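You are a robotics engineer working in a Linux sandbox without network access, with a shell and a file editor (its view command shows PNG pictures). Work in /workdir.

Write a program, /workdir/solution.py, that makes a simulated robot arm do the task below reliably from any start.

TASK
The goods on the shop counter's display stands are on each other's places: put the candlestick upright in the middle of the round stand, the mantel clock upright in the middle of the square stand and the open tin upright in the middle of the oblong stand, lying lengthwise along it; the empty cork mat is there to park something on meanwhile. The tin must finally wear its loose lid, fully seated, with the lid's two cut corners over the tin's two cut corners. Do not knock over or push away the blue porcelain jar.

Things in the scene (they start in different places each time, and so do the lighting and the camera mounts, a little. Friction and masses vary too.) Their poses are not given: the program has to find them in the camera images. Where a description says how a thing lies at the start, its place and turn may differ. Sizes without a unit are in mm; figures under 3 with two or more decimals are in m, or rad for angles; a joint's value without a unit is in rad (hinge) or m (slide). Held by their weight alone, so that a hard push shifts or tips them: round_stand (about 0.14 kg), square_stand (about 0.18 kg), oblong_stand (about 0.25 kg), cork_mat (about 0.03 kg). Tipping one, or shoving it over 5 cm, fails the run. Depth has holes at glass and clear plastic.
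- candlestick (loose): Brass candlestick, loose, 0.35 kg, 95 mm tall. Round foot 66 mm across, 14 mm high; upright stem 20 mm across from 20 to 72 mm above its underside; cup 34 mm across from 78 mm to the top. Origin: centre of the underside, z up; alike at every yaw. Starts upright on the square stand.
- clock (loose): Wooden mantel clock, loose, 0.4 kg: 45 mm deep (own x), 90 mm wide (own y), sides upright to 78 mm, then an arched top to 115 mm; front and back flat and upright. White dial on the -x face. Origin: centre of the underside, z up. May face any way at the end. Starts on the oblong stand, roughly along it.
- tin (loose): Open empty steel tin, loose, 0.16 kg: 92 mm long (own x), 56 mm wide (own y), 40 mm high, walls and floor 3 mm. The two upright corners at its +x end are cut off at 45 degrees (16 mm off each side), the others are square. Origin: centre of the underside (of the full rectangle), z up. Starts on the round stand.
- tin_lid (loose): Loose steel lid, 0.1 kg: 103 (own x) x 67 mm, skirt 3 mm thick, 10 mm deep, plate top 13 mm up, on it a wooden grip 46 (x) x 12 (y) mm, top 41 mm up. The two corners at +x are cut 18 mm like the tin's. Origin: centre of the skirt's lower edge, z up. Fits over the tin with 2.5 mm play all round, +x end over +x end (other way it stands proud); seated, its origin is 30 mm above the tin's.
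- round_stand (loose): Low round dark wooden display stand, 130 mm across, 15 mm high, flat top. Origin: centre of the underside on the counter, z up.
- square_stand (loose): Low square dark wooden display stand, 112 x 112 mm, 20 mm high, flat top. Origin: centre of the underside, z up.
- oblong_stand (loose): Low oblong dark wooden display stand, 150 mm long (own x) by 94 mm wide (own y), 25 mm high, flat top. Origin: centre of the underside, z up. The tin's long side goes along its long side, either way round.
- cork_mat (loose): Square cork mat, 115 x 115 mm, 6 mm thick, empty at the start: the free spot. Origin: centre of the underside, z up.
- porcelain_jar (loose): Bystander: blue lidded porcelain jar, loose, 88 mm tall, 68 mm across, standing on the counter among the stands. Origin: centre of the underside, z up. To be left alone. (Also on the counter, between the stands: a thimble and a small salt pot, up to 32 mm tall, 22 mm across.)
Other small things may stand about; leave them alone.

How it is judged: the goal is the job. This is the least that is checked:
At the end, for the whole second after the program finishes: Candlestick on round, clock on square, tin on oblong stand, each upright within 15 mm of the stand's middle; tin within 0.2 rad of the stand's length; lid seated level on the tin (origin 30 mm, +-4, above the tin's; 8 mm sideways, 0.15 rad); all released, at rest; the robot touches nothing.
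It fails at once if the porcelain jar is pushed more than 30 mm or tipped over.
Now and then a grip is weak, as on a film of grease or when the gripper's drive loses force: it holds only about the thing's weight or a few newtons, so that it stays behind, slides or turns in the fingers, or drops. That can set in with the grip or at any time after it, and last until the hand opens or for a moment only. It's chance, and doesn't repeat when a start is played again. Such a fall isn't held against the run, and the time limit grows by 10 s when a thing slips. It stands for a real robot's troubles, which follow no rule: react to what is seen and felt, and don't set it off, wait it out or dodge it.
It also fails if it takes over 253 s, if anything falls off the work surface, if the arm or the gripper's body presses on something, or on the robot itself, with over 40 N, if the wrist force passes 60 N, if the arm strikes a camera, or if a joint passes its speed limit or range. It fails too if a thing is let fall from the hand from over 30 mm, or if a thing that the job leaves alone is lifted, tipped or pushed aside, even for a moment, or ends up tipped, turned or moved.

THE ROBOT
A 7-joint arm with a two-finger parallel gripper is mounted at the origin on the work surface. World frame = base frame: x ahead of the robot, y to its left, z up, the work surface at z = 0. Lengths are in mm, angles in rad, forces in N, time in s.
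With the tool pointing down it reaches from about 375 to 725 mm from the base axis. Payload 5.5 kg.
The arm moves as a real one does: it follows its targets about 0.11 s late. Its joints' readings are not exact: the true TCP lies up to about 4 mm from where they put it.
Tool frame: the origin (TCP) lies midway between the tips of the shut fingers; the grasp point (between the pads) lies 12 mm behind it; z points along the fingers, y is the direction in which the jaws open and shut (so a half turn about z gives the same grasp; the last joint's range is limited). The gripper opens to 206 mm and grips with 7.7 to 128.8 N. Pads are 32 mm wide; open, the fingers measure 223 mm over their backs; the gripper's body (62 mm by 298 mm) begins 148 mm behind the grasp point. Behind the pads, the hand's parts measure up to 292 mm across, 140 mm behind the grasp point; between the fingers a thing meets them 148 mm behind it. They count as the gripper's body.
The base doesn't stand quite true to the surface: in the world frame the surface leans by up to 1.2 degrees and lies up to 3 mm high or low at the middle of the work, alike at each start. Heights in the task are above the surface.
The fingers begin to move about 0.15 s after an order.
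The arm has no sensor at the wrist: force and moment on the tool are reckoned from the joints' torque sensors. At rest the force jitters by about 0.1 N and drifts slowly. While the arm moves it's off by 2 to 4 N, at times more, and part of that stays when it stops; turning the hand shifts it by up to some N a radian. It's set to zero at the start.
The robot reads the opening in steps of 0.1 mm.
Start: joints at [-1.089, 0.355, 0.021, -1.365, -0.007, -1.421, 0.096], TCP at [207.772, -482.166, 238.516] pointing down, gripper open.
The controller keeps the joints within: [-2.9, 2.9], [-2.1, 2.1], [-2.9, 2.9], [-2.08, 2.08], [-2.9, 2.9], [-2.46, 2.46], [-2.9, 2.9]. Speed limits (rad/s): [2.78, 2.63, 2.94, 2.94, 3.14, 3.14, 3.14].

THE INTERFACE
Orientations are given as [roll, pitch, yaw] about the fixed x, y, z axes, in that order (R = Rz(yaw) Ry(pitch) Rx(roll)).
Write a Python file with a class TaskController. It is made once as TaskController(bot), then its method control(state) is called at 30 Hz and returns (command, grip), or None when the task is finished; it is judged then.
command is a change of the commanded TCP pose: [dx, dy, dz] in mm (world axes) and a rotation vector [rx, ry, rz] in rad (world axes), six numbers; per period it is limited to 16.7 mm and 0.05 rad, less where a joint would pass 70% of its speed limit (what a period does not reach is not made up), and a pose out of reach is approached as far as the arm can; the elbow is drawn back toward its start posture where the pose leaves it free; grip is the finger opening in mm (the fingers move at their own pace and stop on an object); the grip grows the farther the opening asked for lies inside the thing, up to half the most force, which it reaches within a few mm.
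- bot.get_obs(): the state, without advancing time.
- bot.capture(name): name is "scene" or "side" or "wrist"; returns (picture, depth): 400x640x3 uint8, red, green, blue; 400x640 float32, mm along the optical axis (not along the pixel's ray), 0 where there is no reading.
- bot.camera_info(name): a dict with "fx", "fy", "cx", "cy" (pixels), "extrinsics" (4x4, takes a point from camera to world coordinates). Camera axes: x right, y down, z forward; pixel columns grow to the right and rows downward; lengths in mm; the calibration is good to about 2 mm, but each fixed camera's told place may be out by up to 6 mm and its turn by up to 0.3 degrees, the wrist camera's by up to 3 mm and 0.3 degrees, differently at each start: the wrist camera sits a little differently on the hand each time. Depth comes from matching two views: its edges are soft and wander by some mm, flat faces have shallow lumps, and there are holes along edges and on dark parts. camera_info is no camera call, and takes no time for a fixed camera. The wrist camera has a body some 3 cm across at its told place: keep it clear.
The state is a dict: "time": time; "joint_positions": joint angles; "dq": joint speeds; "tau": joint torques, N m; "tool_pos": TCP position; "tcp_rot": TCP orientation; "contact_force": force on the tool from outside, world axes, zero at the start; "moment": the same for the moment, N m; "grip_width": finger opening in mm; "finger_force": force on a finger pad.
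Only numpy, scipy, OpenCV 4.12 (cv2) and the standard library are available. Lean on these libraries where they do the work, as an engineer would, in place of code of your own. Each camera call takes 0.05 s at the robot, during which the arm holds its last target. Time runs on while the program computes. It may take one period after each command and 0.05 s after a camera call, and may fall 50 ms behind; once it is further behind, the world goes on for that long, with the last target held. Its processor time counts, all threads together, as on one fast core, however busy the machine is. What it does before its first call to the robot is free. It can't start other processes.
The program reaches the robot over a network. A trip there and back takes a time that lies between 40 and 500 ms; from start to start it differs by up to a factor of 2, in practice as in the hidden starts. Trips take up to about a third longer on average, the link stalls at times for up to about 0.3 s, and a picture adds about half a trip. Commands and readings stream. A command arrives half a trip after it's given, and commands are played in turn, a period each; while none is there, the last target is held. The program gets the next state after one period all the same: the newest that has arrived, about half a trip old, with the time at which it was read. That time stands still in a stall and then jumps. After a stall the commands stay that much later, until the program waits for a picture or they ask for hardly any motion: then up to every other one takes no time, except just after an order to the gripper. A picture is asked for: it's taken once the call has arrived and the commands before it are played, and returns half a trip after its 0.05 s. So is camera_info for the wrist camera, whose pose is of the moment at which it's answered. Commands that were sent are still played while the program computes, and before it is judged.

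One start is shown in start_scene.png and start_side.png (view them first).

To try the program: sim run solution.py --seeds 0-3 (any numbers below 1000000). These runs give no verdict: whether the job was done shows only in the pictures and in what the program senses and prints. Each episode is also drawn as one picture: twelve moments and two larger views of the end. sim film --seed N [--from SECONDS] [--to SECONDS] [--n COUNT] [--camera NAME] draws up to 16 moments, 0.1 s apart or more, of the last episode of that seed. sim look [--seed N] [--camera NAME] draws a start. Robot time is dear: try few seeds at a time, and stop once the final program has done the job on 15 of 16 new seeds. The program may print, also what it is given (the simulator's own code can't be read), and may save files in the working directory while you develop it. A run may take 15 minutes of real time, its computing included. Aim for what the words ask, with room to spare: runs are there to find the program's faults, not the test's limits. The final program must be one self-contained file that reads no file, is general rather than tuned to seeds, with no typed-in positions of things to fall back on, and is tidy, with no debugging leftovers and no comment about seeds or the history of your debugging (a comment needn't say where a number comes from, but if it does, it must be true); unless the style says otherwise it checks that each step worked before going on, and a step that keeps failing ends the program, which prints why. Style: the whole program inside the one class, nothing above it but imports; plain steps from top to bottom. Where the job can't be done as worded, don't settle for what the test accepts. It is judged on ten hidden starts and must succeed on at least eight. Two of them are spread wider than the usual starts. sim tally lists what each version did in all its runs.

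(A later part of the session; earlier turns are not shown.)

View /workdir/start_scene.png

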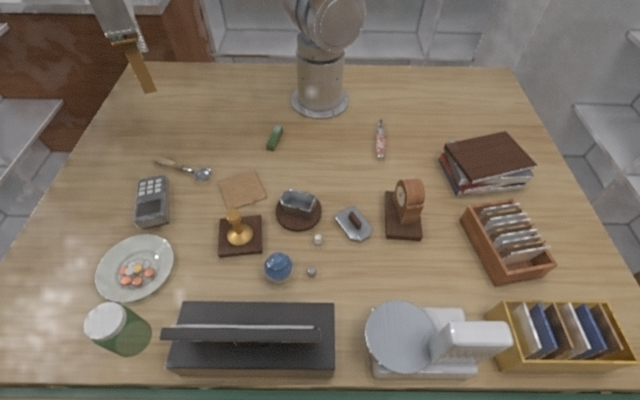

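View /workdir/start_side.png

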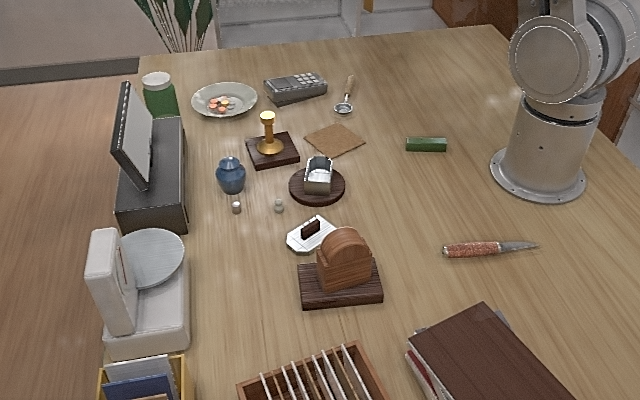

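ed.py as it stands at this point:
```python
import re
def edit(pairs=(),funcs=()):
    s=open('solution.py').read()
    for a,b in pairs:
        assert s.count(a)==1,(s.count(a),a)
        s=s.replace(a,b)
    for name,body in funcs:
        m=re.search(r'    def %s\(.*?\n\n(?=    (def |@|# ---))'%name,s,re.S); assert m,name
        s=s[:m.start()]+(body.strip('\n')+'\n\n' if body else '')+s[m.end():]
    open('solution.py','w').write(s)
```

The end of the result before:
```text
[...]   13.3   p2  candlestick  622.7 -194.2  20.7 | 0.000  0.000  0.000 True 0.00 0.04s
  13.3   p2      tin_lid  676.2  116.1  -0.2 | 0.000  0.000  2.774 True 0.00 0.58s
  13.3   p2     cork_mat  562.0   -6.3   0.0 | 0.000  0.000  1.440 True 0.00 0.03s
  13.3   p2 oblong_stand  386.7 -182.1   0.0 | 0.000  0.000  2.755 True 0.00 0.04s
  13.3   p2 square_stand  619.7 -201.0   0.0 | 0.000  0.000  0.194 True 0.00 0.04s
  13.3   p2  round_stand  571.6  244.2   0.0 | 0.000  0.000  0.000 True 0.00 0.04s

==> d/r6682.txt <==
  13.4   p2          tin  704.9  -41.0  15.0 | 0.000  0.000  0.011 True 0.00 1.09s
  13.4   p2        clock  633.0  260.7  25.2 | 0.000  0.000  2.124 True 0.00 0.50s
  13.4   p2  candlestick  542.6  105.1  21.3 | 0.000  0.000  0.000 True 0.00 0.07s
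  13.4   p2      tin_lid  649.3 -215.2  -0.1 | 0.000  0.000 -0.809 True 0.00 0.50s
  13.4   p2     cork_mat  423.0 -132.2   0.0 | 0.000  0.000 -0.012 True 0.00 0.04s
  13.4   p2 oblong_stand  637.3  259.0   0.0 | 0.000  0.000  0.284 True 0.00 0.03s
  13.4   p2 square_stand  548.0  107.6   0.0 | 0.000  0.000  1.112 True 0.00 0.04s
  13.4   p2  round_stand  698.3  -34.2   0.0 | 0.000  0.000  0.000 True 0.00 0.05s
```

```bash
cd /workdir; cat solution.py | head -420; awk 'length>120{print FILENAME":"FNR}' solution.py
```

```bash
cd /workdir; tail -n +421 solution.py
```

```text
import itertools
from types import SimpleNamespace

import cv2
import numpy as np
from scipy import ndimage, sparse
from scipy.spatial import ConvexHull
from scipy.spatial.transform import Rotation


class TaskController:
    """Puts the shop's goods on their own stands and the lid on the tin.

    Poses are 4x4 matrices in the counter frame: the world frame, levelled so that the counter is
    z = 0. A thing is located by drawing its model's depth picture and fitting that to the wrist
    camera's. Steps that take time are generators, which yield one command per period.
    """

    RATE = 30                  # commands per second
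    TRIES = 6                  # per transfer
    LOOK_HEIGHT = 175          # of the TCP, clear of everything within reach
    HOVER = 10                 # gap under a thing before it is set down
    TURN_RATE, TILT_RATE = 1.35, 0.35      # rad/s; together within the limit of a command
    CREEP = 7                  # mm/s where contact may come: the arm is stiff and the link slow
    HEADROOM = 18              # gap under a thing while it is carried
    LEG = 130                  # longest carry between two looks at the thing in the hand
    FALLEN = 0.8               # tilt beyond which a thing lies rather than leans
    FIRM = 55                  # least finger force of a sound grip
    REACH = (375, 725)
    SHOULDER, HAND = 333, 469  # height of the shoulder; distance from the wrist to the TCP
    ARM = (398, 815)           # least and greatest distance from the shoulder to the wrist
    WRIST_TURN = 2.55          # largest yaw of the tool against its bearing from the base
    CELL, CORNER, GRID = 3.0, np.array([150.0, -570.0]), (280, 380)     # the height maps
    STANDS = {"round_stand": 15, "square_stand": 20, "oblong_stand": 25, "cork_mat": 6}
    # Height of a thing's origin over the origin of what it is put on.
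    SEAT = {**STANDS, "tin": 30}
    # Fingertip height over a thing's origin: deep, so that one that slides stays between the fingers.
    TIPS = {"candlestick": 26, "clock": 42, "tin": 9, "tin_lid": 21}
    # Tool yaw in the thing's frame and the width between the jaws there; the usual grip comes first.
    JAWS = {"candlestick": [(k * np.pi / 6, 34) for k in range(6)], "clock": [(np.pi / 2, 45), (0, 90)],
            "tin": [(0, 56), (np.pi / 2, 92)], "tin_lid": [(0, 12)]}

    def __init__(self, bot):
        self.bot = bot
        self.state = bot.get_obs()
        self.aim = self.sensed_tool()          # commanded TCP pose, in the world frame
        self.level = np.eye(4)                 # world frame -> counter frame
        self.opening = self.state["grip_width"]
        self.where = {}                        # name -> pose
        self.held = None                       # pose of the gripped thing in the tool frame
        self.corners = self.build_models()
        self.planes = {name: [np.unique(ConvexHull(part).equations.round(5), axis=0) for part in parts]
                       for name, parts in self.corners.items()}
        self.steps = self.job()

    def control(self, state):
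        self.state = state
        try:
            return next(self.steps), self.opening
        except StopIteration:
            return None
        except RuntimeError as reason:
            print(f"Giving up: {reason}")
            return None

    # ------------------------------------------------------------------ the job

    def job(self):
        yield from self.survey()
        yield from self.transfer("tin", "cork_mat")
        yield from self.transfer("candlestick", "round_stand")
        yield from self.transfer("clock", "square_stand")
        yield from self.transfer("tin", "oblong_stand")
        yield from self.transfer("tin_lid", "tin")
        print("Done: the goods are on their stands and the lid is on the tin.")

    def survey(self):
        """Find every thing of the job and map whatever else stands on the counter."""
        overview = self.bot.capture("scene")[1], self.bot.camera_info("scene")
        self.calibrate_wrist_camera()
        self.opening = 0
        pictures = []
        for view in self.wide_views():
            yield from self.move(view)
            pictures.append(self.take_picture())
        heights = self.height_map(np.vstack([self.solid_points(p.points, p.depth, p.valid) for p in pictures]))

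        for name in (*self.STANDS, "tin_lid"):
            self.where[name] = self.match_outline(name, heights)
        for name, stand in (("candlestick", "square_stand"), ("clock", "oblong_stand"), ("tin", "round_stand")):
            above = (self.model_map({stand: self.where[stand]}) > 0) & (heights > self.SEAT[stand] + 20)
            if not above.any():
                raise RuntimeError(f"nothing stands on the {stand}")
            self.where[name] = self.pose((*self.cell_centres()[above].mean(0), self.SEAT[stand]))
        for name in reversed(self.where):
            turns = [0] if name in self.STANDS or name == "candlestick" else np.arange(12) * np.pi / 6
            guesses = [self.where[name] @ self.pose(yaw=turn) for turn in turns]
            pictures.sort(key=lambda p: self.poorness(name, p))
            if not any(self.locate(name, p, guesses, upright=True) for p in pictures):
                raise RuntimeError(f"the {name} is not to be found")

        self.clutter = np.where(ndimage.uniform_filter(1.0 * (heights > 5), 3) > 0.3, heights.clip(0), 0)
        for name, pose in self.where.items():
            self.clutter[self.spread(self.model_map({name: pose}), 10) > 0] = 0
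        depth, camera = overview
        points = self.transform(self.level @ camera["extrinsics"], self.pixel_rays(camera) * depth[..., None])
        points = self.solid_points(points, depth, depth > 0)
        beyond = points[(points[:, 0] > self.REACH[1] + 50) & (points[:, 2] > 50)]
        self.clutter = self.spread(np.maximum(self.clutter, self.height_map(beyond)), 3)

    def transfer(self, name, base):
        """Put a thing on its base; after a slip or a poor placing, look for it and try again."""
        for _ in range(self.TRIES):
            yield from self.look_at(name, self.where[name] @ self.choose_grip(name, base).tool)
            grip = self.choose_grip(name, base)
            if (yield from self.pick_up(name, grip)):
                yield from self.carry(name, base, grip)
            yield from self.let_go(grip)
            picture = yield from self.look_at(name, self.tool())
            if self.is_in_place(name, base, picture):
                return
            self.report(f"the {name} is not yet in place on the {base}")
            if base == "tin" and self.apart(self.where[name], self.where[base]) < 90:
                yield from self.uncover_tin()
        raise RuntimeError(f"the {name} is not on the {base} after {self.TRIES} tries")

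    def uncover_tin(self):
        """Take a lid that lies askew off the tin, and see whether the tin has moved under it."""
        yield from self.transfer("tin_lid", "cork_mat")
        picture = yield from self.look_at("tin", self.where["tin"] @ self.choose_grip("tin", "oblong_stand").tool)
        if not self.is_in_place("tin", "oblong_stand", picture):
            yield from self.transfer("tin", "oblong_stand")

    def look_at(self, name, tool):
        """Locate a thing from above the given tool pose, or else from farther off."""
        wide = [(view, 0) for view in sorted(self.wide_views(), key=lambda view: self.apart(view, tool))]
        for view, self.opening in ((self.overhead(tool), 84), *wide):
            yield from self.move(view)
            picture = self.take_picture()
            if self.locate(name, picture) or self.locate(name, picture, self.stray_guesses(name, picture)):
                pose = self.where[name]
                if self.tilt(pose) < (0.03 if name == "tin_lid" else 0.09):
                    self.locate(name, picture, [self.pose(pose[:3, 3], yaw=self.yaw(pose))], upright=True)
                return picture
        raise RuntimeError(f"the {name} is out of sight or lies in a way that cannot be mended")

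    def choose_grip(self, name, base):
        """The handiest grip that is within reach and has room at both ends of the transfer.

        Its tool poses (on gripping, and when carried) are in the thing's frame, its goal in the base's.
        """
        options, goals, present = [], self.goals(base), self.wrist_turn(self.tool())
        for tool, carried, width, awkward in self.grips(name):
            start = self.wrist_turn(self.where[name] @ tool)
            for (goal, penalty), spare in itertools.product(goals, (30, 16)):
                end = self.wrist_turn(self.where[base] @ goal @ carried)
                turning = abs(end - start) + 0.6 * (abs(start) + abs(end)) + 0.3 * abs(start - present)
                if max(abs(start), abs(end)) < self.WRIST_TURN:
                    options.append(SimpleNamespace(tool=tool, carried=carried, goal=goal, width=width, opening=width + spare,
                                                   cost=turning + awkward + penalty + 3 * (spare < 30)))
        options.sort(key=lambda grip: grip.cost)
        ground = self.ground(name)
        for obstacles in (self.spread(ground, 6), ground):
            for grip in options:
                if all(self.hand_room(tool, grip.opening, obstacles) > 4 and self.can_reach(tool)
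                       for tool in (self.where[name] @ grip.tool, self.where[base] @ grip.goal @ grip.carried)):
                    return grip
        raise RuntimeError(f"no grip takes the {name} from where it lies to the {base}")

    def grips(self, name):
        """Ways to grip a thing: tool pose on gripping and when carried, width, and how awkward it is."""
        pose, leans = self.where[name], (0, -0.15, 0.15, -0.3, 0.3)
        if self.tilt(pose) < self.FALLEN:
            shifts = (0, -20, 20) if name == "tin" else (0,)
            for (yaw, width), flip, higher, shift, lean in itertools.product(self.JAWS[name], (0, np.pi), (0, 7, 14), shifts, leans):
                tool = self.tool_down(0, 0, self.TIPS[name] + higher, yaw + flip) @ self.pose((shift, 0, 0), pitch=lean)
                yield tool, tool, width, 2 * (width > self.JAWS[name][0][1]) + 0.3 * higher + 0.2 * abs(shift) + 20 * abs(lean)
        elif name == "candlestick":
            for cup, flip, depth, lean in itertools.product((86, 100), (0, np.pi), (16, 12, 9), leans):
                x, y, z = self.transform(pose, np.array([0, 0, cup]))
                offset = self.pose(pitch=lean) @ self.pose((0, 0, depth))
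                tool = self.tool_down(x, y, z, np.arctan2(pose[1, 2], pose[0, 2]) + flip) @ offset
                yield np.linalg.inv(pose) @ tool, self.tool_down(0, 0, 86, 0) @ offset, 34, cup + 40 * abs(lean) - depth

    def goals(self, base):
        """The poses a thing may take on a base, each with a penalty for what it asks of the wrist later."""
        count = {"round_stand": 12, "square_stand": 4, "cork_mat": 4, "oblong_stand": 2, "tin": 1}[base]
        goals = []
        for k in range(count):
            goal = self.pose((0, 0, self.SEAT[base]), yaw=2 * np.pi * k / count)
            turn = self.wrist_turn(self.where[base] @ goal)
            along_arm = base == "cork_mat" and abs(np.cos(turn)) > 0.75
            against_lid = base == "oblong_stand" and np.cos(turn - self.wrist_turn(self.where["tin_lid"])) < -0.3
            goals.append((goal, 20 * (along_arm or against_lid)))
        return goals

    def pick_up(self, name, grip):
        """Grip a thing and lift it a little. False if the fingers get no firm hold."""
        tool, self.opening = self.where[name] @ grip.tool, grip.opening
        yield from self.move(self.way_out(tool)[1], settle=False)
        yield from self.follow([self.way_out(tool)[0], tool @ self.pose((0, 0, -12))], speed=200)
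        yield from self.move(tool, speed=30)
        self.held = np.linalg.inv(self.tool()) @ self.where[name]
        yield from self.work_fingers(grip.width - 8)
        if abs(self.state["grip_width"] - grip.width) > 5 or self.state["finger_force"] < self.FIRM:
            self.report(f"no firm hold on the {name}")
            return False
        if self.tilt(self.where[name]) > self.FALLEN:
            yield from self.swing_upright(grip)
        else:
            yield from self.move(self.pose((0, 0, self.HEADROOM)) @ self.tool(), speed=60, settle=False)
        return True

    def swing_upright(self, grip):
        """Lift the fallen candlestick by its cup, held so loosely that it swings foot down."""
        self.ease_grip("candlestick", 5)
        yield from self.move(self.pose((0, 0, 98)) @ self.tool(), speed=50)
        self.opening = grip.width - 8
        for _ in range(self.RATE // 2):
            yield np.zeros(6)
        self.held = np.linalg.inv(grip.carried)

    def carry(self, name, base, grip):
        """Take the held thing to its goal leg by leg, looking at it in between, and set it down.

        If it slips on the way it goes to the nearest clear spot instead, to be gripped afresh.
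        """
        target = self.where[base] @ grip.goal
        arrived = diverted = grounded = False
        for _ in range(20):
            picture = self.take_picture()
            hold = self.check_hold(name, picture)
            if hold != "firm":
                self.report(f"the {name} is {hold}")
            if hold == "gone":
                return
            if hold == "hidden":
                yield from self.lower(name, self.pose((0, 0, -self.gap_below(name))) @ self.tool())
                return
            if hold == "slipping":
                spot = self.clear_spot(name, grip)
                way = self.apart(spot, self.where[name])
                if self.gap_below(name) < 2:
                    # It has slid onto something. If that may be an edge, try once to lift it off.
                    if way < 6 or arrived or grounded:
                        return
                    target, diverted, grounded = spot, True, True
                elif not diverted and way + 30 < self.apart(target, self.where[name]):
                    target, diverted = spot, True
            if arrived:
                if not diverted:
                    self.relocate_base(base, picture)
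                    target = self.where[base] @ grip.goal
                yield from self.set_down(name, target)
                return
            leg, last = self.plan_leg(name, target)
            tools = [pose @ np.linalg.inv(self.held) for pose in leg]
            arrived = (yield from self.follow(tools, speed=170, stop=self.grip_sensor())) and last
            if arrived:
                arrived = yield from self.settle()
        raise RuntimeError(f"the {name} does not get to the {base}")

    def set_down(self, name, target):
        """Line the held thing up over its target and lower it to within a millimetre."""
        tool = target @ np.linalg.inv(self.held)
        gap = self.where[name][2, 3] - target[2, 3]
        yield from self.move(self.pose((0, 0, max(gap - 1, 1))) @ tool, speed=20, settle=False)
        yield from self.lower(name, self.pose((0, 0, 1)) @ tool)

    def lower(self, name, tool):
        """Creep down with a light grip: a thing that touches early slides up before the force gets large."""
        self.ease_grip(name, 12)
        yield from self.move(tool, speed=self.CREEP, stop=self.bump_sensor(6))
        self.where[name] = self.tool() @ self.held

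    def ease_grip(self, name, force):
        give = 0.013 if name == "candlestick" else 0.0045       # mm per N by which the pads yield
        squeeze = force / 40                                    # the grip grows by 40 N per mm
        self.opening = self.state["grip_width"] + give * (self.state["finger_force"] - force) - squeeze

    def let_go(self, grip):
        """Open the hand if it is round something, and draw it back."""
        if self.held is not None:
            self.held = None
            yield from self.work_fingers(grip.opening)
        yield from self.follow(self.way_out(self.tool()), speed=200)

    def report(self, event):
        print(f"{self.state['time']:.0f} s: {event}.")

    # ------------------------------------------------------------------ checks

    def check_hold(self, name, picture):
        """Locate the thing in the hand, and say whether it is firm, slipping, hidden or gone."""
        before = self.held
        self.where[name] = picture.tool @ before
        if self.state["grip_width"] < self.opening + 1 or self.state["finger_force"] < 0.2:
            self.held = None
            return "gone"
        slid = [self.pose((0, 0, -drop)) @ self.where[name] for drop in (0, 12, 24, 36)]
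        if not self.locate(name, picture, slid) and not self.locate(name, picture, self.stray_guesses(name, picture)):
            return "hidden"
        self.held = np.linalg.inv(picture.tool) @ self.where[name]
        shift = np.linalg.inv(before) @ self.held
        moved = abs(shift[2, 3]) > 6 or self.tilt(shift) > 0.1
        return "slipping" if moved or self.state["finger_force"] < self.FIRM else "firm"

    def is_in_place(self, name, base, picture):
        if self.apart(self.where[name], self.where[base]) > 50:
            return False
        self.relocate_base(base, picture)
        offset = np.linalg.inv(self.where[base]) @ self.where[name]
        aside, turn = np.hypot(*offset[:2, 3]), self.yaw(offset)
        if abs(offset[2, 3] - self.SEAT[base]) > 2.5 or self.tilt(offset) > 0.03:
            return False
        if base == "tin":
            return aside < 5 and abs(turn) < 0.1
        if base == "oblong_stand":
            return aside < 7 and abs(np.sin(turn)) < 0.08
        return aside < (20 if base == "cork_mat" else 7)

    def bump_sensor(self, limit):
        calm = np.array(self.state["contact_force"])
        return lambda: np.linalg.norm(self.state["contact_force"] - calm) > limit

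    def grip_sensor(self):
        force, width = self.state["finger_force"], self.state["grip_width"]
        return lambda: self.state["finger_force"] < min(force, self.FIRM) - 3 or abs(self.state["grip_width"] - width) > 1.5

    # ------------------------------------------------------------------ planning

    def plan_leg(self, name, target):
        """The held thing's poses for the next leg towards its target, and whether that is the last."""
        start, ground, in_hand = self.where[name], self.ground(name), np.linalg.inv(self.held)
        path = self.plan_path(start[:2, 3], target[:2, 3], ground, self.radius(name))
        turns = np.linspace(self.wrist_turn(start @ in_hand), self.wrist_turn(target @ in_hand), len(path))
        yaws = np.arctan2(path[:, 1], path[:, 0]) + turns
        poses = [self.pose((*xy, 0), yaw=yaw - yaws[-1] + self.yaw(target)) for xy, yaw in zip(path, yaws)]

        obstacles = self.spread(ground, 7)
        needed = np.array([max(-self.hand_room(pose @ in_hand, self.state["grip_width"], obstacles),
                               obstacles[self.model_map({name: pose}) > 0].max()) for pose in poses])
        heights = ndimage.uniform_filter1d(ndimage.maximum_filter1d(needed, 7), 5, mode="nearest") + self.HEADROOM
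        for pose, z in zip(poses, heights):
            pose[2, 3] = z
        hover = max(target[2, 3], ground[self.model_map({name: target}) > 0].max()) + self.HOVER
        poses.append(self.pose((*target[:2, 3], hover), yaw=self.yaw(target)))

        legs = int(np.linalg.norm(np.diff(path, axis=0), axis=1).sum() / self.LEG) + 1
        return poses[:len(poses) // legs], legs == 1

    def plan_path(self, start, end, ground, radius):
        """The cheapest way over the counter for a disc: round the bystanders and over low ground."""
        cost = self.spread(ground, radius + 6) / 8 + 12.0 * (self.spread(self.clutter, radius + 12) > 0)
        cost = 1 + ndimage.gaussian_filter(cost + 20 * ~self.within_reach(20) + 200 * ~self.within_reach(0), 3)[::3, ::3]
        index = np.arange(cost.size).reshape(cost.shape)
        links = [(index[1:], index[:-1], 1), (index[:, 1:], index[:, :-1], 1),
                 (index[1:, 1:], index[:-1, :-1], 2 ** 0.5), (index[1:, :-1], index[:-1, 1:], 2 ** 0.5)]
        graph = sum(sparse.coo_array(((cost.flat[a.ravel()] + cost.flat[b.ravel()]) * length, (a.ravel(), b.ravel())),
                                     shape=(cost.size, cost.size)) for a, b, length in links)
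        centres = self.cell_centres()[::3, ::3].reshape(-1, 2)
        first, last = (np.linalg.norm(centres - xy, axis=1).argmin() for xy in (start, end))
        onward = sparse.csgraph.dijkstra(graph, directed=False, indices=last, return_predecessors=True)[1]
        nodes = [first]
        while nodes[-1] != last:
            nodes.append(onward[nodes[-1]])
        path = np.vstack([start, centres[nodes[1:-1]], end])
        path[1:-1] = ndimage.gaussian_filter1d(path, 1.2, axis=0, mode="nearest")[1:-1]
        return path

    def clear_spot(self, name, grip):
        """The nearest pose in which the held thing stands on level ground, with room for the open fingers."""
        ground, yaw, underside = self.ground(name), self.yaw(self.where[name]), self.corners[name][0]
        with_fingers = np.vstack([underside, self.transform(grip.carried, self.fingers(grip.opening))])
        sole, surround = (self.spread(self.footprint(points, yaw), margin).astype(np.uint8)
                          for points, margin in ((underside, 3), (with_fingers, 12)))
        lowest = cv2.erode(ground, sole)
        clear = (cv2.dilate(ground, surround) == lowest) & (lowest <= max(self.STANDS.values()))
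        clear &= (self.clutter == 0) & self.within_reach(15)
        spots = np.column_stack([self.cell_centres()[clear], lowest[clear]])
        return self.pose(spots[np.linalg.norm(spots[:, :2] - self.where[name][:2, 3], axis=1).argmin()], yaw=yaw)

    def footprint(self, points, yaw):
        """The outline of some points as a small map with their origin in the middle."""
        outline = self.transform(self.pose(yaw=yaw), points)[:, 1::-1] / self.CELL + 35
        return cv2.fillConvexPoly(np.zeros((71, 71), np.float32), cv2.convexHull(np.rint(outline).astype(np.int32)), 1)

    def hand_room(self, tool, opening, obstacles):
        """The least height of the fingertips and the gripper's body over the obstacles."""
        body = np.mgrid[-40:41:10, -160:161:10, -150:-149].reshape(3, -1).T
        points = self.transform(tool, np.vstack([self.fingers(opening), body]))
        return (points[:, 2] - obstacles[self.cell(points)]).min()

    @staticmethod
    def fingers(opening):
        """Points that fill the ends of the fingers, in the tool frame."""
        finger = np.mgrid[-18:19:6, 0:13:4, -60:1:30].reshape(3, -1).T + (0, opening / 2, 0)
        return np.vstack([finger, finger * (1, -1, 1)])

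    def gap_below(self, name):
        underside = np.vstack([self.corners[name][0] * (k, k, 1) for k in np.linspace(0, 1, 6)])
        points = self.transform(self.where[name], underside)
        return (points[:, 2] - self.ground(name)[self.cell(points)]).min()

    def ground(self, name):
        """Height map of everything but the named thing."""
        return np.maximum(self.clutter, self.model_map({k: v for k, v in self.where.items() if k != name}))

    def model_map(self, poses):
        """Height map of things at the given poses, the open tin counted as solid."""
        heights = np.zeros(self.GRID, np.float32)
        parts = [self.transform(pose, part) for name, pose in poses.items()
                 for part in ([np.vstack(self.corners[name])] if name == "tin" else self.corners[name])]
        for part in sorted(parts, key=lambda part: part[:, 2].max()):
            outline = cv2.convexHull(np.column_stack(self.cell(part)[::-1]).astype(np.int32))
            cv2.fillConvexPoly(heights, outline, float(part[:, 2].max()))
        return heights

    def height_map(self, points):
        """Highest point per cell; -1 where nothing was seen."""
solution.py:159
solution.py:175
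solution.py:177
solution.py:328
solution.py:355
solution.py:558
solution.py:668
```

```text
        heights = np.full(self.GRID, -1, np.float32)
        np.maximum.at(heights, self.cell(points), np.maximum(points[:, 2], 0))
        heights[[0, -1]] = heights[:, [0, -1]] = -1
        return heights

    def spread(self, heights, radius):
        size = 2 * round(radius / self.CELL) + 1
        return cv2.dilate(heights, cv2.getStructuringElement(cv2.MORPH_ELLIPSE, (size, size)))

    def cell(self, points):
        index = np.rint((points[..., :2] - self.CORNER) / self.CELL).astype(int).clip(0, np.array(self.GRID) - 1)
        return index[..., 0], index[..., 1]

    def cell_centres(self):
        return np.moveaxis(np.indices(self.GRID), 0, -1) * self.CELL + self.CORNER

    def within_reach(self, margin):
        distance = np.linalg.norm(self.cell_centres(), axis=-1)
        return (distance > self.REACH[0] + margin) & (distance < self.REACH[1] - margin)

    def radius(self, name):
        return np.linalg.norm(np.vstack(self.corners[name])[:, :2], axis=1).max()

    # ------------------------------------------------------------------ seeing

    def calibrate_wrist_camera(self):
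        """Read the camera's mount, and correct it sideways so that the open pads lie evenly."""
        self.camera = self.bot.camera_info("wrist")
        self.rays = self.pixel_rays(self.camera)
        self.mount = np.linalg.inv(self.aim) @ self.camera["extrinsics"]
        depth = self.bot.capture("wrist")[1]
        x, y, z = self.transform(self.mount, self.rays * depth[..., None])[depth > 0].T
        pads = y[(abs(x) < 9) & (abs(z + 40) < 30) & (abs(abs(y) - self.opening / 2) < 10)]
        self.mount[1, 3] -= (np.median(pads[pads > 0]) + np.median(pads[pads < 0])) / 2

    def take_picture(self):
        """A wrist depth picture with the hand masked out; levels the counter frame by it."""
        depth = self.bot.capture("wrist")[1]
        self.state = self.bot.get_obs()
        local = self.transform(self.mount, self.rays * depth[..., None])
        x, y, z = np.moveaxis(local, -1, 0)
        half = self.state["grip_width"] / 2
        hand = (z < -125) | ((abs(x) < 24) & (z < 4) & (abs(y) > half - 2) & (abs(y) < half + 16))
        hand = cv2.morphologyEx((hand & (depth > 0)).astype(np.uint8), cv2.MORPH_CLOSE, np.ones((3, 3)))
        hand = cv2.morphologyEx(hand, cv2.MORPH_OPEN, np.ones((3, 3)))
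        valid = (depth > 0) & (cv2.dilate(hand, np.ones((11, 11))) == 0)

        tool = self.sensed_tool()
        floor = self.transform(tool, local[::4, ::4][valid[::4, ::4]])
        design = np.column_stack([floor[:, :2] - tool[:2, 3], np.ones(len(floor))])
        misfit = self.transform(self.level, floor)[:, 2]
        for band in (15, 8, 4, 2.5, 2):
            near = abs(misfit) < band
            plane = np.linalg.lstsq(design[near], floor[near, 2], rcond=None)[0]
            misfit = floor[:, 2] - design @ plane
        self.level = (self.pose((*tool[:2, 3], 0), roll=-plane[1], pitch=plane[0])
                      @ self.pose((-tool[0, 3], -tool[1, 3], -plane[2])))

        tool = self.level @ tool
        camera = tool @ self.mount
        return SimpleNamespace(depth=depth, valid=valid, tool=tool, camera=camera, eye=camera[:3, 3],
                               points=self.transform(tool, local))

    @staticmethod
    def solid_points(points, depth, valid):
        """The points of a picture without those smeared across depth edges."""
        filled = np.where(valid, depth, cv2.medianBlur(depth, 3))
        step = cv2.morphologyEx(filled, cv2.MORPH_GRADIENT, np.ones((3, 3)))
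        return points[valid & (step < 0.03 * depth)]

    def match_outline(self, name, heights):
        """Rough pose of a flat-topped thing: its outline at its own height, with lower ground round it."""
        top = self.corners[name][0][:, 2].max()
        evidence = np.select([heights < 0, heights < top - 2.5, heights < top + 3], [0, -1, 1], 0).astype(np.float32)
        allowed = self.within_reach(-40)
        for other, pose in self.where.items():
            allowed &= self.model_map({other: pose}) == 0
        best = (-np.inf, None)
        for yaw in np.arange(0, np.pi, np.pi / 24):
            face = self.footprint(self.corners[name][0], yaw)
            rim = self.spread(face, 15) - self.spread(face, 3)
            score = np.where(allowed, cv2.filter2D(evidence, -1, face / face.sum() - rim / rim.sum()), -np.inf)
            if score.max() > best[0]:
                best = score.max(), self.pose((*self.cell_centres().reshape(-1, 2)[score.argmax()], 0), yaw=yaw)
        return best[1]

    def poorness(self, name, picture):
        """How badly a picture shows a thing: from far aside, or partly behind the hand."""
        hidden = 1 - self.window(name, picture, [self.where[name]], 2).valid.mean()
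        return np.linalg.norm(picture.eye[:2] - self.where[name][:2, 3]) + 1000 * hidden

    def stray_guesses(self, name, picture):
        """Poses to start from for a thing that has fallen: at the largest blob nothing else explains."""
        others = self.spread(self.ground(name), 6)
        points = picture.points
        stray = picture.valid & (points[..., 2] > others[self.cell(points)] + 6) & (points[..., 2] < 160)
        stray &= np.linalg.norm(points[..., :2] - self.where[name][:2, 3], axis=-1) < 250
        labels, count = ndimage.label(ndimage.binary_opening(stray))
        if not count:
            return []
        blob = points[labels == np.bincount(labels[labels > 0]).argmax()]
        corners = np.vstack(self.corners[name])
        guesses = []
        for yaw, pitch in itertools.product(np.arange(12) * np.pi / 6, (0, 1.74) if name == "candlestick" else (0,)):
            turned = self.transform(self.pose(pitch=pitch, yaw=yaw), corners)
            middle = blob[:, :2].mean(0) - (turned.min(0) + turned.max(0))[:2] / 2
            guesses.append(self.pose((*middle, np.percentile(blob[:, 2], 98) - turned[:, 2].max()), 0, pitch, yaw))
        return guesses

    def relocate_base(self, base, picture):
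        """Locate a stand anew. The tin, hidden under its lid, is placed by way of its stand."""
        stand = "oblong_stand" if base == "tin" else base
        offset = np.linalg.inv(self.where[stand]) @ self.where[base]
        if not self.locate(stand, picture, upright=True):
            raise RuntimeError(f"the {stand} is no longer where it was")
        self.where[base] = self.where[stand] @ offset

    def locate(self, name, picture, guesses=None, upright=False):
        """Fit a thing's model to a picture, from the best of the guesses. True if it explains what is seen."""
        guesses = [self.where[name]] if guesses is None else guesses
        if not guesses:
            return False
        coarse = self.window(name, picture, guesses, 3)
        pose = min((self.fit(name, coarse, guess, 9, upright) for guess in guesses), key=lambda fit: fit[1])[0]
        fine = self.window(name, picture, [pose], 1)
        pose = self.fit(name, fine, pose, 6, upright)[0]
        shown = (self.draw(name, pose, fine) > fine.backdrop)[fine.valid]
        with_it, without = (abs(misfit[shown]).clip(0, 15).sum() for misfit in
                            (self.misfit(name, pose, fine), (1 / fine.backdrop - fine.depth)[fine.valid]))
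        sunk = -self.transform(pose, np.vstack(self.corners[name]))[:, 2].min()
        found = shown.sum() > 300 and with_it < 0.5 * without and sunk < 5
        if found:
            self.where[name] = pose
        return found

    def window(self, name, picture, poses, stride):
        """The part of a picture round a thing, with the counter and the other things drawn behind."""
        corners = np.vstack([self.transform(np.linalg.inv(picture.camera) @ pose, np.vstack(self.corners[name])) for pose in poses])
        pixels = corners[:, :2] / corners[:, 2:] * self.camera["fx"] + (self.camera["cx"], self.camera["cy"])
        left, top = (pixels.min(0) - 8 * stride).astype(int).clip(0, (620, 380))
        right, bottom = (pixels.max(0) + 8 * stride).astype(int).clip(20, (640, 400))
        crop = np.s_[top:bottom:stride, left:right:stride]
        valid = picture.valid[crop]
        view = SimpleNamespace(stride=stride, eye=picture.eye, valid=valid, depth=picture.depth[crop],
                               rays=(self.rays[crop].reshape(-1, 3) @ picture.camera[:3, :3].T).T.astype(np.float32))
        view.backdrop = (-view.rays[2] / np.float32(view.eye[2])).reshape(valid.shape)
        for other, pose in self.where.items():
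            if other != name and np.linalg.norm(pose[:2, 3] - poses[0][:2, 3]) < 250:
                view.backdrop = np.maximum(view.backdrop, self.draw(other, pose, view))
        return view

    def draw(self, name, pose, view):
        """Inverse depth of a thing's model in each pixel of a view; 0 where the ray misses it."""
        eye = self.transform(np.linalg.inv(pose), view.eye)
        nearness = np.zeros(view.rays.shape[1], np.float32)
        for planes in self.planes[name]:
            outside = planes[:, :3] @ eye + planes[:, 3]
            crossing = (planes[:, :3] @ pose[:3, :3].T / -outside[:, None]).astype(np.float32) @ view.rays
            enter, leave = crossing[outside > 0].min(0), crossing[outside < 0].max(0)
            nearness = np.maximum(nearness, enter * (enter > leave))
        return nearness.reshape(view.valid.shape)

    def misfit(self, name, pose, view):
        """Drawn minus seen depth, the drawing softened as the camera's pictures are."""
        depth = 1 / np.maximum(self.draw(name, pose, view), view.backdrop)
        if view.stride == 1:
            return (cv2.GaussianBlur(depth, (0, 0), 0.8) - view.depth)[view.valid]
        return cv2.GaussianBlur((depth - view.depth).clip(-40, 40) * view.valid, (0, 0), 1.3)[view.valid]

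    def fit(self, name, view, pose, rounds, upright):
        """Robust Gauss-Newton on the misfit. Returns the pose and its cost."""
        free = [0, 1] if name in self.STANDS else [0, 1, 2] if upright else [0, 1, 2, 3, 4]
        if name not in ("candlestick", "round_stand"):
            free.append(5)
        probes = (np.diag([0.7, 0.7, 0.7, 0.015, 0.015, 0.015]) * view.stride)[free]
        scale = 3.0 * view.stride
        for _ in range(rounds):
            misfit = self.misfit(name, pose, view)
            slopes = np.array([self.misfit(name, pose @ self.pose(p[:3], *p[3:]), view)
                               - self.misfit(name, pose @ self.pose(-p[:3], *-p[3:]), view) for p in probes]) / 2
            weighted = slopes / (scale ** 2 + misfit ** 2 + (slopes[:2] ** 2).sum(0))
            step = -np.linalg.solve(weighted @ slopes.T + 0.01 * np.eye(len(free)), weighted @ misfit).clip(-3, 3)
            change = step @ probes
            pose = pose @ self.pose(change[:3], *change[3:])
            if abs(step).max() < 0.1:
                break
        return pose, np.log1p((self.misfit(name, pose, view) / 3) ** 2).sum()

    @staticmethod
    def pixel_rays(camera):
        v, u = np.mgrid[:400, :640]
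        return np.dstack([(u - camera["cx"]) / camera["fx"], (v - camera["cy"]) / camera["fy"], np.ones(u.shape)])

    @staticmethod
    def build_models():
        """Each thing as convex parts, given by their corners; the part it stands on comes first."""
        def prism(outline, bottom, top):
            return np.array([(x, y, z) for x, y in outline for z in (bottom, top)], float)

        def oblong(length, width, cut=0):
            x, y = length / 2, width / 2
            return [(-x, -y), (x - cut, -y), (x, cut - y), (x, y - cut), (x - cut, y), (-x, y)]

        def lathe(*rings, sides=16):
            angles = np.arange(sides) * 2 * np.pi / sides
            return np.array([(r * np.cos(a), r * np.sin(a), z) for r, z in rings for a in angles])

        outer, inner = oblong(92, 56, 16), oblong(86, 50, 14.2)
        walls = [prism([outer[k - 1], outer[k], inner[k], inner[k - 1]], 0, 40) for k in range(6)]
        arch = [(x, 38 * np.cos(a), 77 + 38 * np.sin(a)) for x in (-22.5, 22.5) for a in np.linspace(0, np.pi, 11)]
        return {
            "round_stand": [lathe((65, 0), (65, 15), sides=32)],
            "square_stand": [prism(oblong(112, 112), 0, 20)],
            "oblong_stand": [prism(oblong(150, 94), 0, 25)],
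            "cork_mat": [prism(oblong(115, 115), 0, 6)],
            "candlestick": [lathe((33, 0), (33, 3), (22, 14), (9, 19)), lathe((9, 19), (9, 78), sides=8),
                            lathe((17, 78), (17, 95))],
            "clock": [prism(oblong(45, 90), 0, 78), np.array(arch)],
            "tin": [prism(outer, 0, 3), *walls],
            "tin_lid": [prism(oblong(103, 67, 18), 0, 13), prism(oblong(46, 12), 13, 41)],
        }

    # ------------------------------------------------------------------ moving

    def move(self, tool, speed=300, stop=None, settle=True):
        """Go straight to a tool pose, or until stop() says so."""
        for _ in range(2):
            if not (yield from self.follow([tool], speed, stop)) or not settle or (yield from self.settle(stop)):
                return
        raise RuntimeError(f"the arm cannot get to {tool[:3, 3].round()}")

    def follow(self, tools, speed, stop=None):
        """Go through tool poses, starting and ending gently. False if stop() cut the move short."""
        knots = np.array([(*tool[:3, 3], *Rotation.from_matrix(tool[:3, :3] * (1, -1, -1)).as_euler("xyz")[:2],
                           self.wrist_turn(tool)) for tool in (self.level @ self.aim, *tools)])
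        change = np.diff(knots, axis=0)
        turning = abs(change[:, 5]) + np.linalg.norm(change[:, :2], axis=1) / self.REACH[0]
        spans = np.max([np.linalg.norm(change[:, :3], axis=1) / speed, turning / self.TURN_RATE,
                        np.linalg.norm(change[:, 3:5], axis=1) / self.TILT_RATE], axis=0)
        times = np.r_[0, np.cumsum(spans + 1e-6)]
        ramp = round(self.RATE * np.clip(speed / 450, 0.2, 0.6))
        pace = np.convolve(np.ones(int(times[-1] * self.RATE) + 1), np.hanning(ramp + 2))
        for moment in np.cumsum(pace) / pace.sum() * times[-1]:
            if stop and stop():
                return False
            x, y, z, roll, pitch, turn = (np.interp(moment, times, column) for column in knots.T)
            aim = np.linalg.inv(self.level) @ self.pose((x, y, z), np.pi + roll, pitch, np.arctan2(y, x) + turn)
            command = np.r_[aim[:3, 3] - self.aim[:3, 3], Rotation.from_matrix(aim[:3, :3] @ self.aim[:3, :3].T).as_rotvec()]
            self.aim = aim
            yield command
        return True

    def settle(self, stop=None):
        """Wait until the arm rests on its target, or stop() says so. False if it stays short of it."""
        calm = 0
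        for _ in range(3 * self.RATE):
            error = self.sensed_tool() - self.aim
            calm = calm + 1 if np.linalg.norm(error[:3, 3]) < 1.2 and abs(error[:3, :3]).max() < 0.008 else 0
            if calm == 4 or (stop and stop()):
                return True
            yield np.zeros(6)
        self.aim = self.sensed_tool()
        return False

    def work_fingers(self, opening):
        """Open or close gently, and wait until the fingers have come to rest."""
        start = self.state["grip_width"]
        for self.opening in np.linspace(start, opening, int(abs(opening - start) / 4) + 2):
            yield np.zeros(6)
        widths = []
        for _ in range(2 * self.RATE):
            widths.append((self.state["time"], self.state["grip_width"]))
            recent = [width for time, width in widths if time > self.state["time"] - 0.15]
            if len(recent) > 3 and np.ptp(recent) < 0.3 and abs(recent[-1] - start) > 5:
                return
            yield np.zeros(6)

    # ------------------------------------------------------------------ geometry

    def sensed_tool(self):
        return self.pose(self.state["tool_pos"], *self.state["tcp_rot"])

    def tool(self):
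        return self.level @ self.sensed_tool()

    def tool_down(self, x, y, z, yaw):
        return self.pose((x, y, z), roll=np.pi, yaw=yaw)

    def wide_views(self):
        """Tool poses from which the wrist camera covers the counter in front of the robot."""
        return [self.pose(yaw=bearing) @ self.tool_down(540, 0, 310, 0) for bearing in (-0.42, 0, 0.42)]

    def overhead(self, tool):
        return self.tool_down(*tool[:2, 3], self.LOOK_HEIGHT, self.yaw(tool))

    def way_out(self, tool):
        """Tool poses that lead from a grip back along the fingers, and then up to the looking height."""
        back = tool @ self.pose((0, 0, -85))
        return [back, self.overhead(back)]

    def can_reach(self, tool):
        """Whether the arm gets to a grip and to the pose drawn back from it."""
        wrists = self.transform(tool, np.array([(0, 0, -self.HAND), (0, 0, -self.HAND - 85)]))
        spans = np.linalg.norm(wrists - (0, 0, self.SHOULDER), axis=1)
        return self.ARM[0] < spans.min() and spans.max() < self.ARM[1]

    def wrist_turn(self, pose):
        """A pose's yaw against its bearing from the base, which is what the last joint takes up."""
        return (self.yaw(pose) - np.arctan2(pose[1, 3], pose[0, 3]) + np.pi) % (2 * np.pi) - np.pi

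    @staticmethod
    def apart(pose, other):
        return np.linalg.norm(pose[:2, 3] - other[:2, 3])

    @staticmethod
    def yaw(pose):
        return np.arctan2(pose[1, 0], pose[0, 0])

    @staticmethod
    def tilt(pose):
        return np.arccos(np.clip(pose[2, 2], -1, 1))

    @staticmethod
    def pose(position=(0, 0, 0), roll=0, pitch=0, yaw=0):
        matrix = np.eye(4)
        matrix[:3, :3] = Rotation.from_euler("xyz", (roll, pitch, yaw)).as_matrix()
        matrix[:3, 3] = position
        return matrix

    @staticmethod
    def transform(pose, points):
        return points @ pose[:3, :3].T + pose[:3, 3]
```

```bash
cd /workdir; python3 - <<'E'
from ed import edit
s=open('solution.py').read()
a=s.index("    RATE = 30");b=s.index("    STANDS = {")
edit(pairs=[(s[a:b],'''    # The robot
    RATE = 30                           # commands per second
    REACH = (375, 725)                  # from the base axis, with the tool pointing down
    SHOULDER, HAND = 333, 469           # height of the shoulder; distance from the wrist to the TCP
    ARM = (412, 815)                    # least and greatest distance from the shoulder to the wrist
    WRIST_TURN = 2.55                   # largest yaw of the tool against its bearing from the base
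    TURN_RATE, TILT_RATE = 1.35, 0.35   # rad/s; together within the limit of a command
    FIRM = 55                           # least finger force of a sound grip

    # The handling
    TRIES = 6                           # per transfer
    LOOK_HEIGHT = 175                   # of the TCP, clear of everything within reach
    HEADROOM = 18                       # gap under a thing while it is carried
    HOVER = 10                          # gap under a thing before it is set down
    LEG = 130                           # longest carry between two looks at the thing in the hand
    CREEP = 7                           # mm/s where contact may come: the arm is stiff, the link slow
    FALLEN = 0.8                        # tilt beyond which a thing lies rather than leans

    # The height maps: cell size, x and y of the first cell, number of cells
    CELL, CORNER, GRID = 3.0, np.array([150.0, -570.0]), (280, 380)

    # The things. Heights of the stands:
'''),
('''        self.corners = self.build_models()
''','''        self.clutter = None                    # height map of all that is to be left alone
        self.camera = self.rays = self.mount = None     # the wrist camera's data and pose on the tool
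        self.corners = self.build_models()
'''),
('''        self.level = np.eye(4)  ''','''        self.level = np.eye(4)  '''),
('''p.valid) for p in pictures]))

        for name in (*self.STANDS''','''p.valid) for p in pictures]))
        self.find_things(heights, pictures)
        self.map_clutter(heights, *overview)

    def find_things(self, heights, pictures):
        """Place the things roughly by the height map, then fit each in the picture that shows it best."""
        for name in (*self.STANDS'''),
('''        self.clutter = np.where(ndimage''','''    def map_clutter(self, heights, depth, camera):
        """What is left of the height map without the job's things, plus the tall things beyond reach."""
        self.clutter = np.where(ndimage'''),
('''        depth, camera = overview
''',''),
('''            if self.is_in_place(name, base, picture):
                return
''','''            if self.is_in_place(name, base, picture):
                aside = self.apart(self.where[name], self.where[base])
                self.report(f"the {name} is on the {base}, {aside:.1f} mm from its middle")
                return
'''),
('''        for view, self.opening in ((self.overhead(tool), 84), *wide):
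''','''        for view, opening in ((self.overhead(tool), 84), *wide):
            self.opening = opening
'''),
('''                pose = self.where[name]
                if self.tilt(pose) <''','''                # A tilt within the fit's noise is none: fitting it upright gives the sharper pose.
                pose = self.where[name]
                if self.tilt(pose) <'''),
('or lies in a way that cannot be mended','or has fallen over'),
('''                    options.append(SimpleNamespace(tool=tool, carried=carried, goal=goal, width=width, opening=width + spare,
                                                   cost=turning + awkward + penalty + 3 * (spare < 30)))
''','''                    cost = turning + awkward + penalty + 3 * (spare < 30)
                    options.append(SimpleNamespace(tool=tool, carried=carried, goal=goal, cost=cost,
                                                   width=width, opening=width + spare))
'''),
('''        return lambda: self.state["finger_force"] < min(force, self.FIRM) - 3 or abs(self.state["grip_width"] - width) > 1.5
''','''        return lambda: (self.state["finger_force"] < min(force, self.FIRM) - 3
                        or abs(self.state["grip_width"] - width) > 1.5)
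'''),
('''    def grip_sensor(self):
''','''    def grip_sensor(self):
        """A test of whether the grip has weakened or shifted since now."""
'''),
('''    def bump_sensor(self, limit):
''','''    def bump_sensor(self, limit):
        """A test of whether the force on the tool has changed by more than the limit since now."""
'''),
('''    def is_in_place(self, name, base, picture):
''','''    def is_in_place(self, name, base, picture):
        """Whether a thing sits level, at the right height, in the middle and turned as it should be."""
'''),
('''    def ease_grip(self, name, force):
''','''    def ease_grip(self, name, force):
        """Ask for the opening at which the fingers press with about the given force."""
'''),
('''    def gap_below(self, name):
''','''    def gap_below(self, name):
        """The least gap between a thing's underside and what is under it."""
'''),
('''    def spread(self, heights, radius):
''','''    def spread(self, heights, radius):
        """A height map with everything in it widened by the radius."""
'''),
('''        heights[[0, -1]] = heights[:, [0, -1]] = -1
''','''        heights[[0, -1]] = heights[:, [0, -1]] = -1       # points off the map land on its border
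'''),
('''        cost = 1 + ndimage.gaussian_filter(cost + 20 * ~self.within_reach(20) + 200 * ~self.within_reach(0), 3)[::3, ::3]
''','''        cost += 20 * ~self.within_reach(20) + 200 * ~self.within_reach(0)
        cost = 1 + ndimage.gaussian_filter(cost, 3)[::3, ::3]
'''),
('''        corners = np.vstack([self.transform(np.linalg.inv(picture.camera) @ pose, np.vstack(self.corners[name])) for pose in poses])
''','''        model = np.vstack(self.corners[name])
        corners = np.vstack([self.transform(np.linalg.inv(picture.camera) @ pose, model) for pose in poses])
'''),
('''            command = np.r_[aim[:3, 3] - self.aim[:3, 3], Rotation.from_matrix(aim[:3, :3] @ self.aim[:3, :3].T).as_rotvec()]
''','''            rotation = Rotation.from_matrix(aim[:3, :3] @ self.aim[:3, :3].T)
            command = np.r_[aim[:3, 3] - self.aim[:3, 3], rotation.as_rotvec()]
'''),
('''        tool = self.sensed_tool()
        floor =''','''        tool = self.sensed_tool()
        floor ='''),
('''        for yaw, pitch in itertools.product(np.arange(12) * np.pi / 6, (0, 1.74) if name == "candlestick" else (0,)):
''','''        pitches = (0, 1.74) if name == "candlestick" else (0,)      # standing; lying on foot and cup
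        for yaw, pitch in itertools.product(np.arange(12) * np.pi / 6, pitches):
'''),
('''            along_arm = base''','''            # From crosswise on the mat the wrist can turn a thing either way round.
            along_arm = base'''),
],funcs=[
('grips','''
    def grips(self, name):
        """Ways to grip a thing: tool pose on gripping and when carried, width, and how awkward it is."""
        pose, flips, leans = self.where[name], (0, np.pi), (0, -0.15, 0.15, -0.3, 0.3)
        if self.tilt(pose) < self.FALLEN:
            jaws, shifts = self.JAWS[name], (0, -20, 20) if name == "tin" else (0,)
            for (yaw, width), flip, higher, shift, lean in itertools.product(jaws, flips, (0, 7, 14), shifts, leans):
                offset = self.pose((shift, 0, 0), pitch=lean)
                tool = self.tool_down(0, 0, self.TIPS[name] + higher, yaw + flip) @ offset
                yield tool, tool, width, 2 * (width > jaws[0][1]) + 0.3 * higher + 0.2 * abs(shift) + 20 * abs(lean)
        elif name == "candlestick":
            # Fallen, it is taken across its cup, whose middle is 86 mm from the underside.
            for shift, flip, depth, lean in itertools.product((0, 14), flips, (16, 12, 9), leans):
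                x, y, z = self.transform(pose, np.array([0, 0, 86 + shift]))
                offset = self.pose(pitch=lean) @ self.pose((0, 0, depth))
                tool = self.tool_down(x, y, z, np.arctan2(pose[1, 2], pose[0, 2]) + flip) @ offset
                hanging = self.tool_down(0, 0, 86, 0) @ offset
                yield np.linalg.inv(pose) @ tool, hanging, 34, shift + 40 * abs(lean) - depth
'''),
('work_fingers','''
    def work_fingers(self, opening):
        """Open or close gently, and wait until the fingers have come to rest."""
        start = self.state["grip_width"]
        for step in np.linspace(start, opening, int(abs(opening - start) / 4) + 2):
            self.opening = step
            yield np.zeros(6)
        widths = {}         # by time, as a stalled link repeats its last reading
        for _ in range(2 * self.RATE):
            widths[self.state["time"]] = self.state["grip_width"]
            recent = [width for time, width in widths.items() if time > self.state["time"] - 0.2]
            if len(recent) > 3 and np.ptp(recent) < 0.3 and abs(recent[-1] - start) > 5:
                return
            yield np.zeros(6)
''')])
E
awk 'length>120{print FILENAME":"FNR}' solution.py; sim run solution.py --seeds 100-107
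```

```text
seed 100: ran (126.54 s, 4.77 s of it while the program computed)
  peaks (forces smoothed over 0.04 s; joint_speed as a share of its limit): {'wrist_N': 5.91, 'joint_speed': 0.3}
  printed:
    37 s: the tin is on the cork_mat, 0.7 mm from its middle.
    57 s: the candlestick is on the round_stand, 1.3 mm from its middle.
    76 s: the clock is on the square_stand, 1.4 mm from its middle.
    101 s: the tin is on the oblong_stand, 0.2 mm from its middle.
    125 s: the tin_lid is on the tin, 2.1 mm from its middle.
    Done: the goods are on their stands and the lid is on the tin.
seed 101: ran (154.58 s, 5.03 s of it while the program computed)
  peaks (forces smoothed over 0.04 s; joint_speed as a share of its limit): {'wrist_N': 19.26, 'joint_speed': 0.31}
  printed:
    39 s: the tin is on the cork_mat, 1.0 mm from its middle.
    64 s: the candlestick is on the round_stand, 1.6 mm from its middle.
    88 s: the clock is on the square_stand, 0.6 mm from its middle.
    116 s: the tin is on the oblong_stand, 1.2 mm from its middle.
    153 s: the tin_lid is on the tin, 0.8 mm from its middle.
    Done: the goods are on their stands and the lid is on the tin.
seed 102: ran (130.53 s, 4.5 s of it while the program computed)
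  peaks (forces smoothed over 0.04 s; joint_speed as a share of its limit): {'wrist_N': 5.97, 'joint_speed': 0.31}
  printed:
    39 s: the tin is on the cork_mat, 0.4 mm from its middle.
    61 s: the candlestick is on the round_stand, 1.6 mm from its middle.
    81 s: the clock is on the square_stand, 1.1 mm from its middle.
    106 s: the tin is on the oblong_stand, 0.8 mm from its middle.
    129 s: the tin_lid is on the tin, 0.1 mm from its middle.
    Done: the goods are on their stands and the lid is on the tin.
seed 103: ran (140.93 s, 5.16 s of it while the program computed)
  peaks (forces smoothed over 0.04 s; joint_speed as a share of its limit): {'wrist_N': 15.91, 'joint_speed': 0.34}
  printed:
    22 s: the tin is slipping.
    32 s: the tin is not yet in place on the cork_mat.
    52 s: the tin is on the cork_mat, 1.5 mm from its middle.
    71 s: the candlestick is on the round_stand, 1.1 mm from its middle.
    97 s: the clock is on the square_stand, 1.0 mm from its middle.
    119 s: the tin is on the oblong_stand, 0.5 mm from its middle.
    139 s: the tin_lid is on the tin, 1.8 mm from its middle.
    Done: the goods are on their stands and the lid is on the tin.
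seed 104: ran (141.16 s, 6.0 s of it while the program computed)
  peaks (forces smoothed over 0.04 s; joint_speed as a share of its limit): {'wrist_N': 11.7, 'joint_speed': 0.36}
  printed:
    34 s: the tin is on the cork_mat, 0.3 mm from its middle.
    61 s: the candlestick is on the round_stand, 1.2 mm from its middle.
    86 s: the clock is on the square_stand, 0.3 mm from its middle.
    115 s: the tin is on the oblong_stand, 1.6 mm from its middle.
    140 s: the tin_lid is on the tin, 1.1 mm from its middle.
    Done: the goods are on their stands and the lid is on the tin.
seed 105: ran (138.37 s, 4.64 s of it while the program computed)
  peaks (forces smoothed over 0.04 s; joint_speed as a share of its limit): {'wrist_N': 12.02, 'joint_speed': 0.32}
  printed:
    32 s: the tin is on the cork_mat, 0.7 mm from its middle.
    61 s: the candlestick is on the round_stand, 1.2 mm from its middle.
    81 s: the clock is on the square_stand, 0.3 mm from its middle.
    107 s: the tin is on the oblong_stand, 0.7 mm from its middle.
    137 s: the tin_lid is on the tin, 2.2 mm from its middle.
    Done: the goods are on their stands and the lid is on the tin.
seed 106: ran (149.73 s, 4.88 s of it while the program computed)
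  peaks (forces smoothed over 0.04 s; joint_speed as a share of its limit): {'wrist_N': 9.36, 'joint_speed': 0.32}
  printed:
    40 s: the tin is on the cork_mat, 1.0 mm from its middle.
    63 s: the candlestick is on the round_stand, 0.3 mm from its middle.
    89 s: the clock is on the square_stand, 2.6 mm from its middle.
    124 s: the tin is on the oblong_stand, 0.7 mm from its middle.
    148 s: the tin_lid is on the tin, 1.4 mm from its middle.
    Done: the goods are on their stands and the lid is on the tin.
seed 107: ran (160.25 s, 6.4 s of it while the program computed)
  peaks (forces smoothed over 0.04 s; joint_speed as a share of its limit): {'wrist_N': 6.29, 'joint_speed': 0.34}
  printed:
    21 s: the tin is slipping.
    26 s: the tin is not yet in place on the cork_mat.
    51 s: the tin is on the cork_mat, 1.2 mm from its middle.
    76 s: the candlestick is on the round_stand, 2.5 mm from its middle.
    101 s: the clock is on the square_stand, 0.8 mm from its middle.
    128 s: the tin is on the oblong_stand, 0.8 mm from its middle.
    159 s: the tin_lid is on the tin, 0.7 mm from its middle.
    Done: the goods are on their stands and the lid is on the tin.
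seed 100 drawn, picture: /workdir/pics/film_47_100.png
seed 101 drawn, picture: /workdir/pics/film_47_101.png
seed 102 drawn, picture: /workdir/pics/film_47_102.png
seed 103 drawn, picture: /workdir/pics/film_47_103.png
seed 104 drawn, picture: /workdir/pics/film_47_104.png
seed 105 drawn, picture: /workdir/pics/film_47_105.png
seed 106 drawn, picture: /workdir/pics/film_47_106.png
seed 107 drawn, picture: /workdir/pics/film_47_107.png
8 run
```

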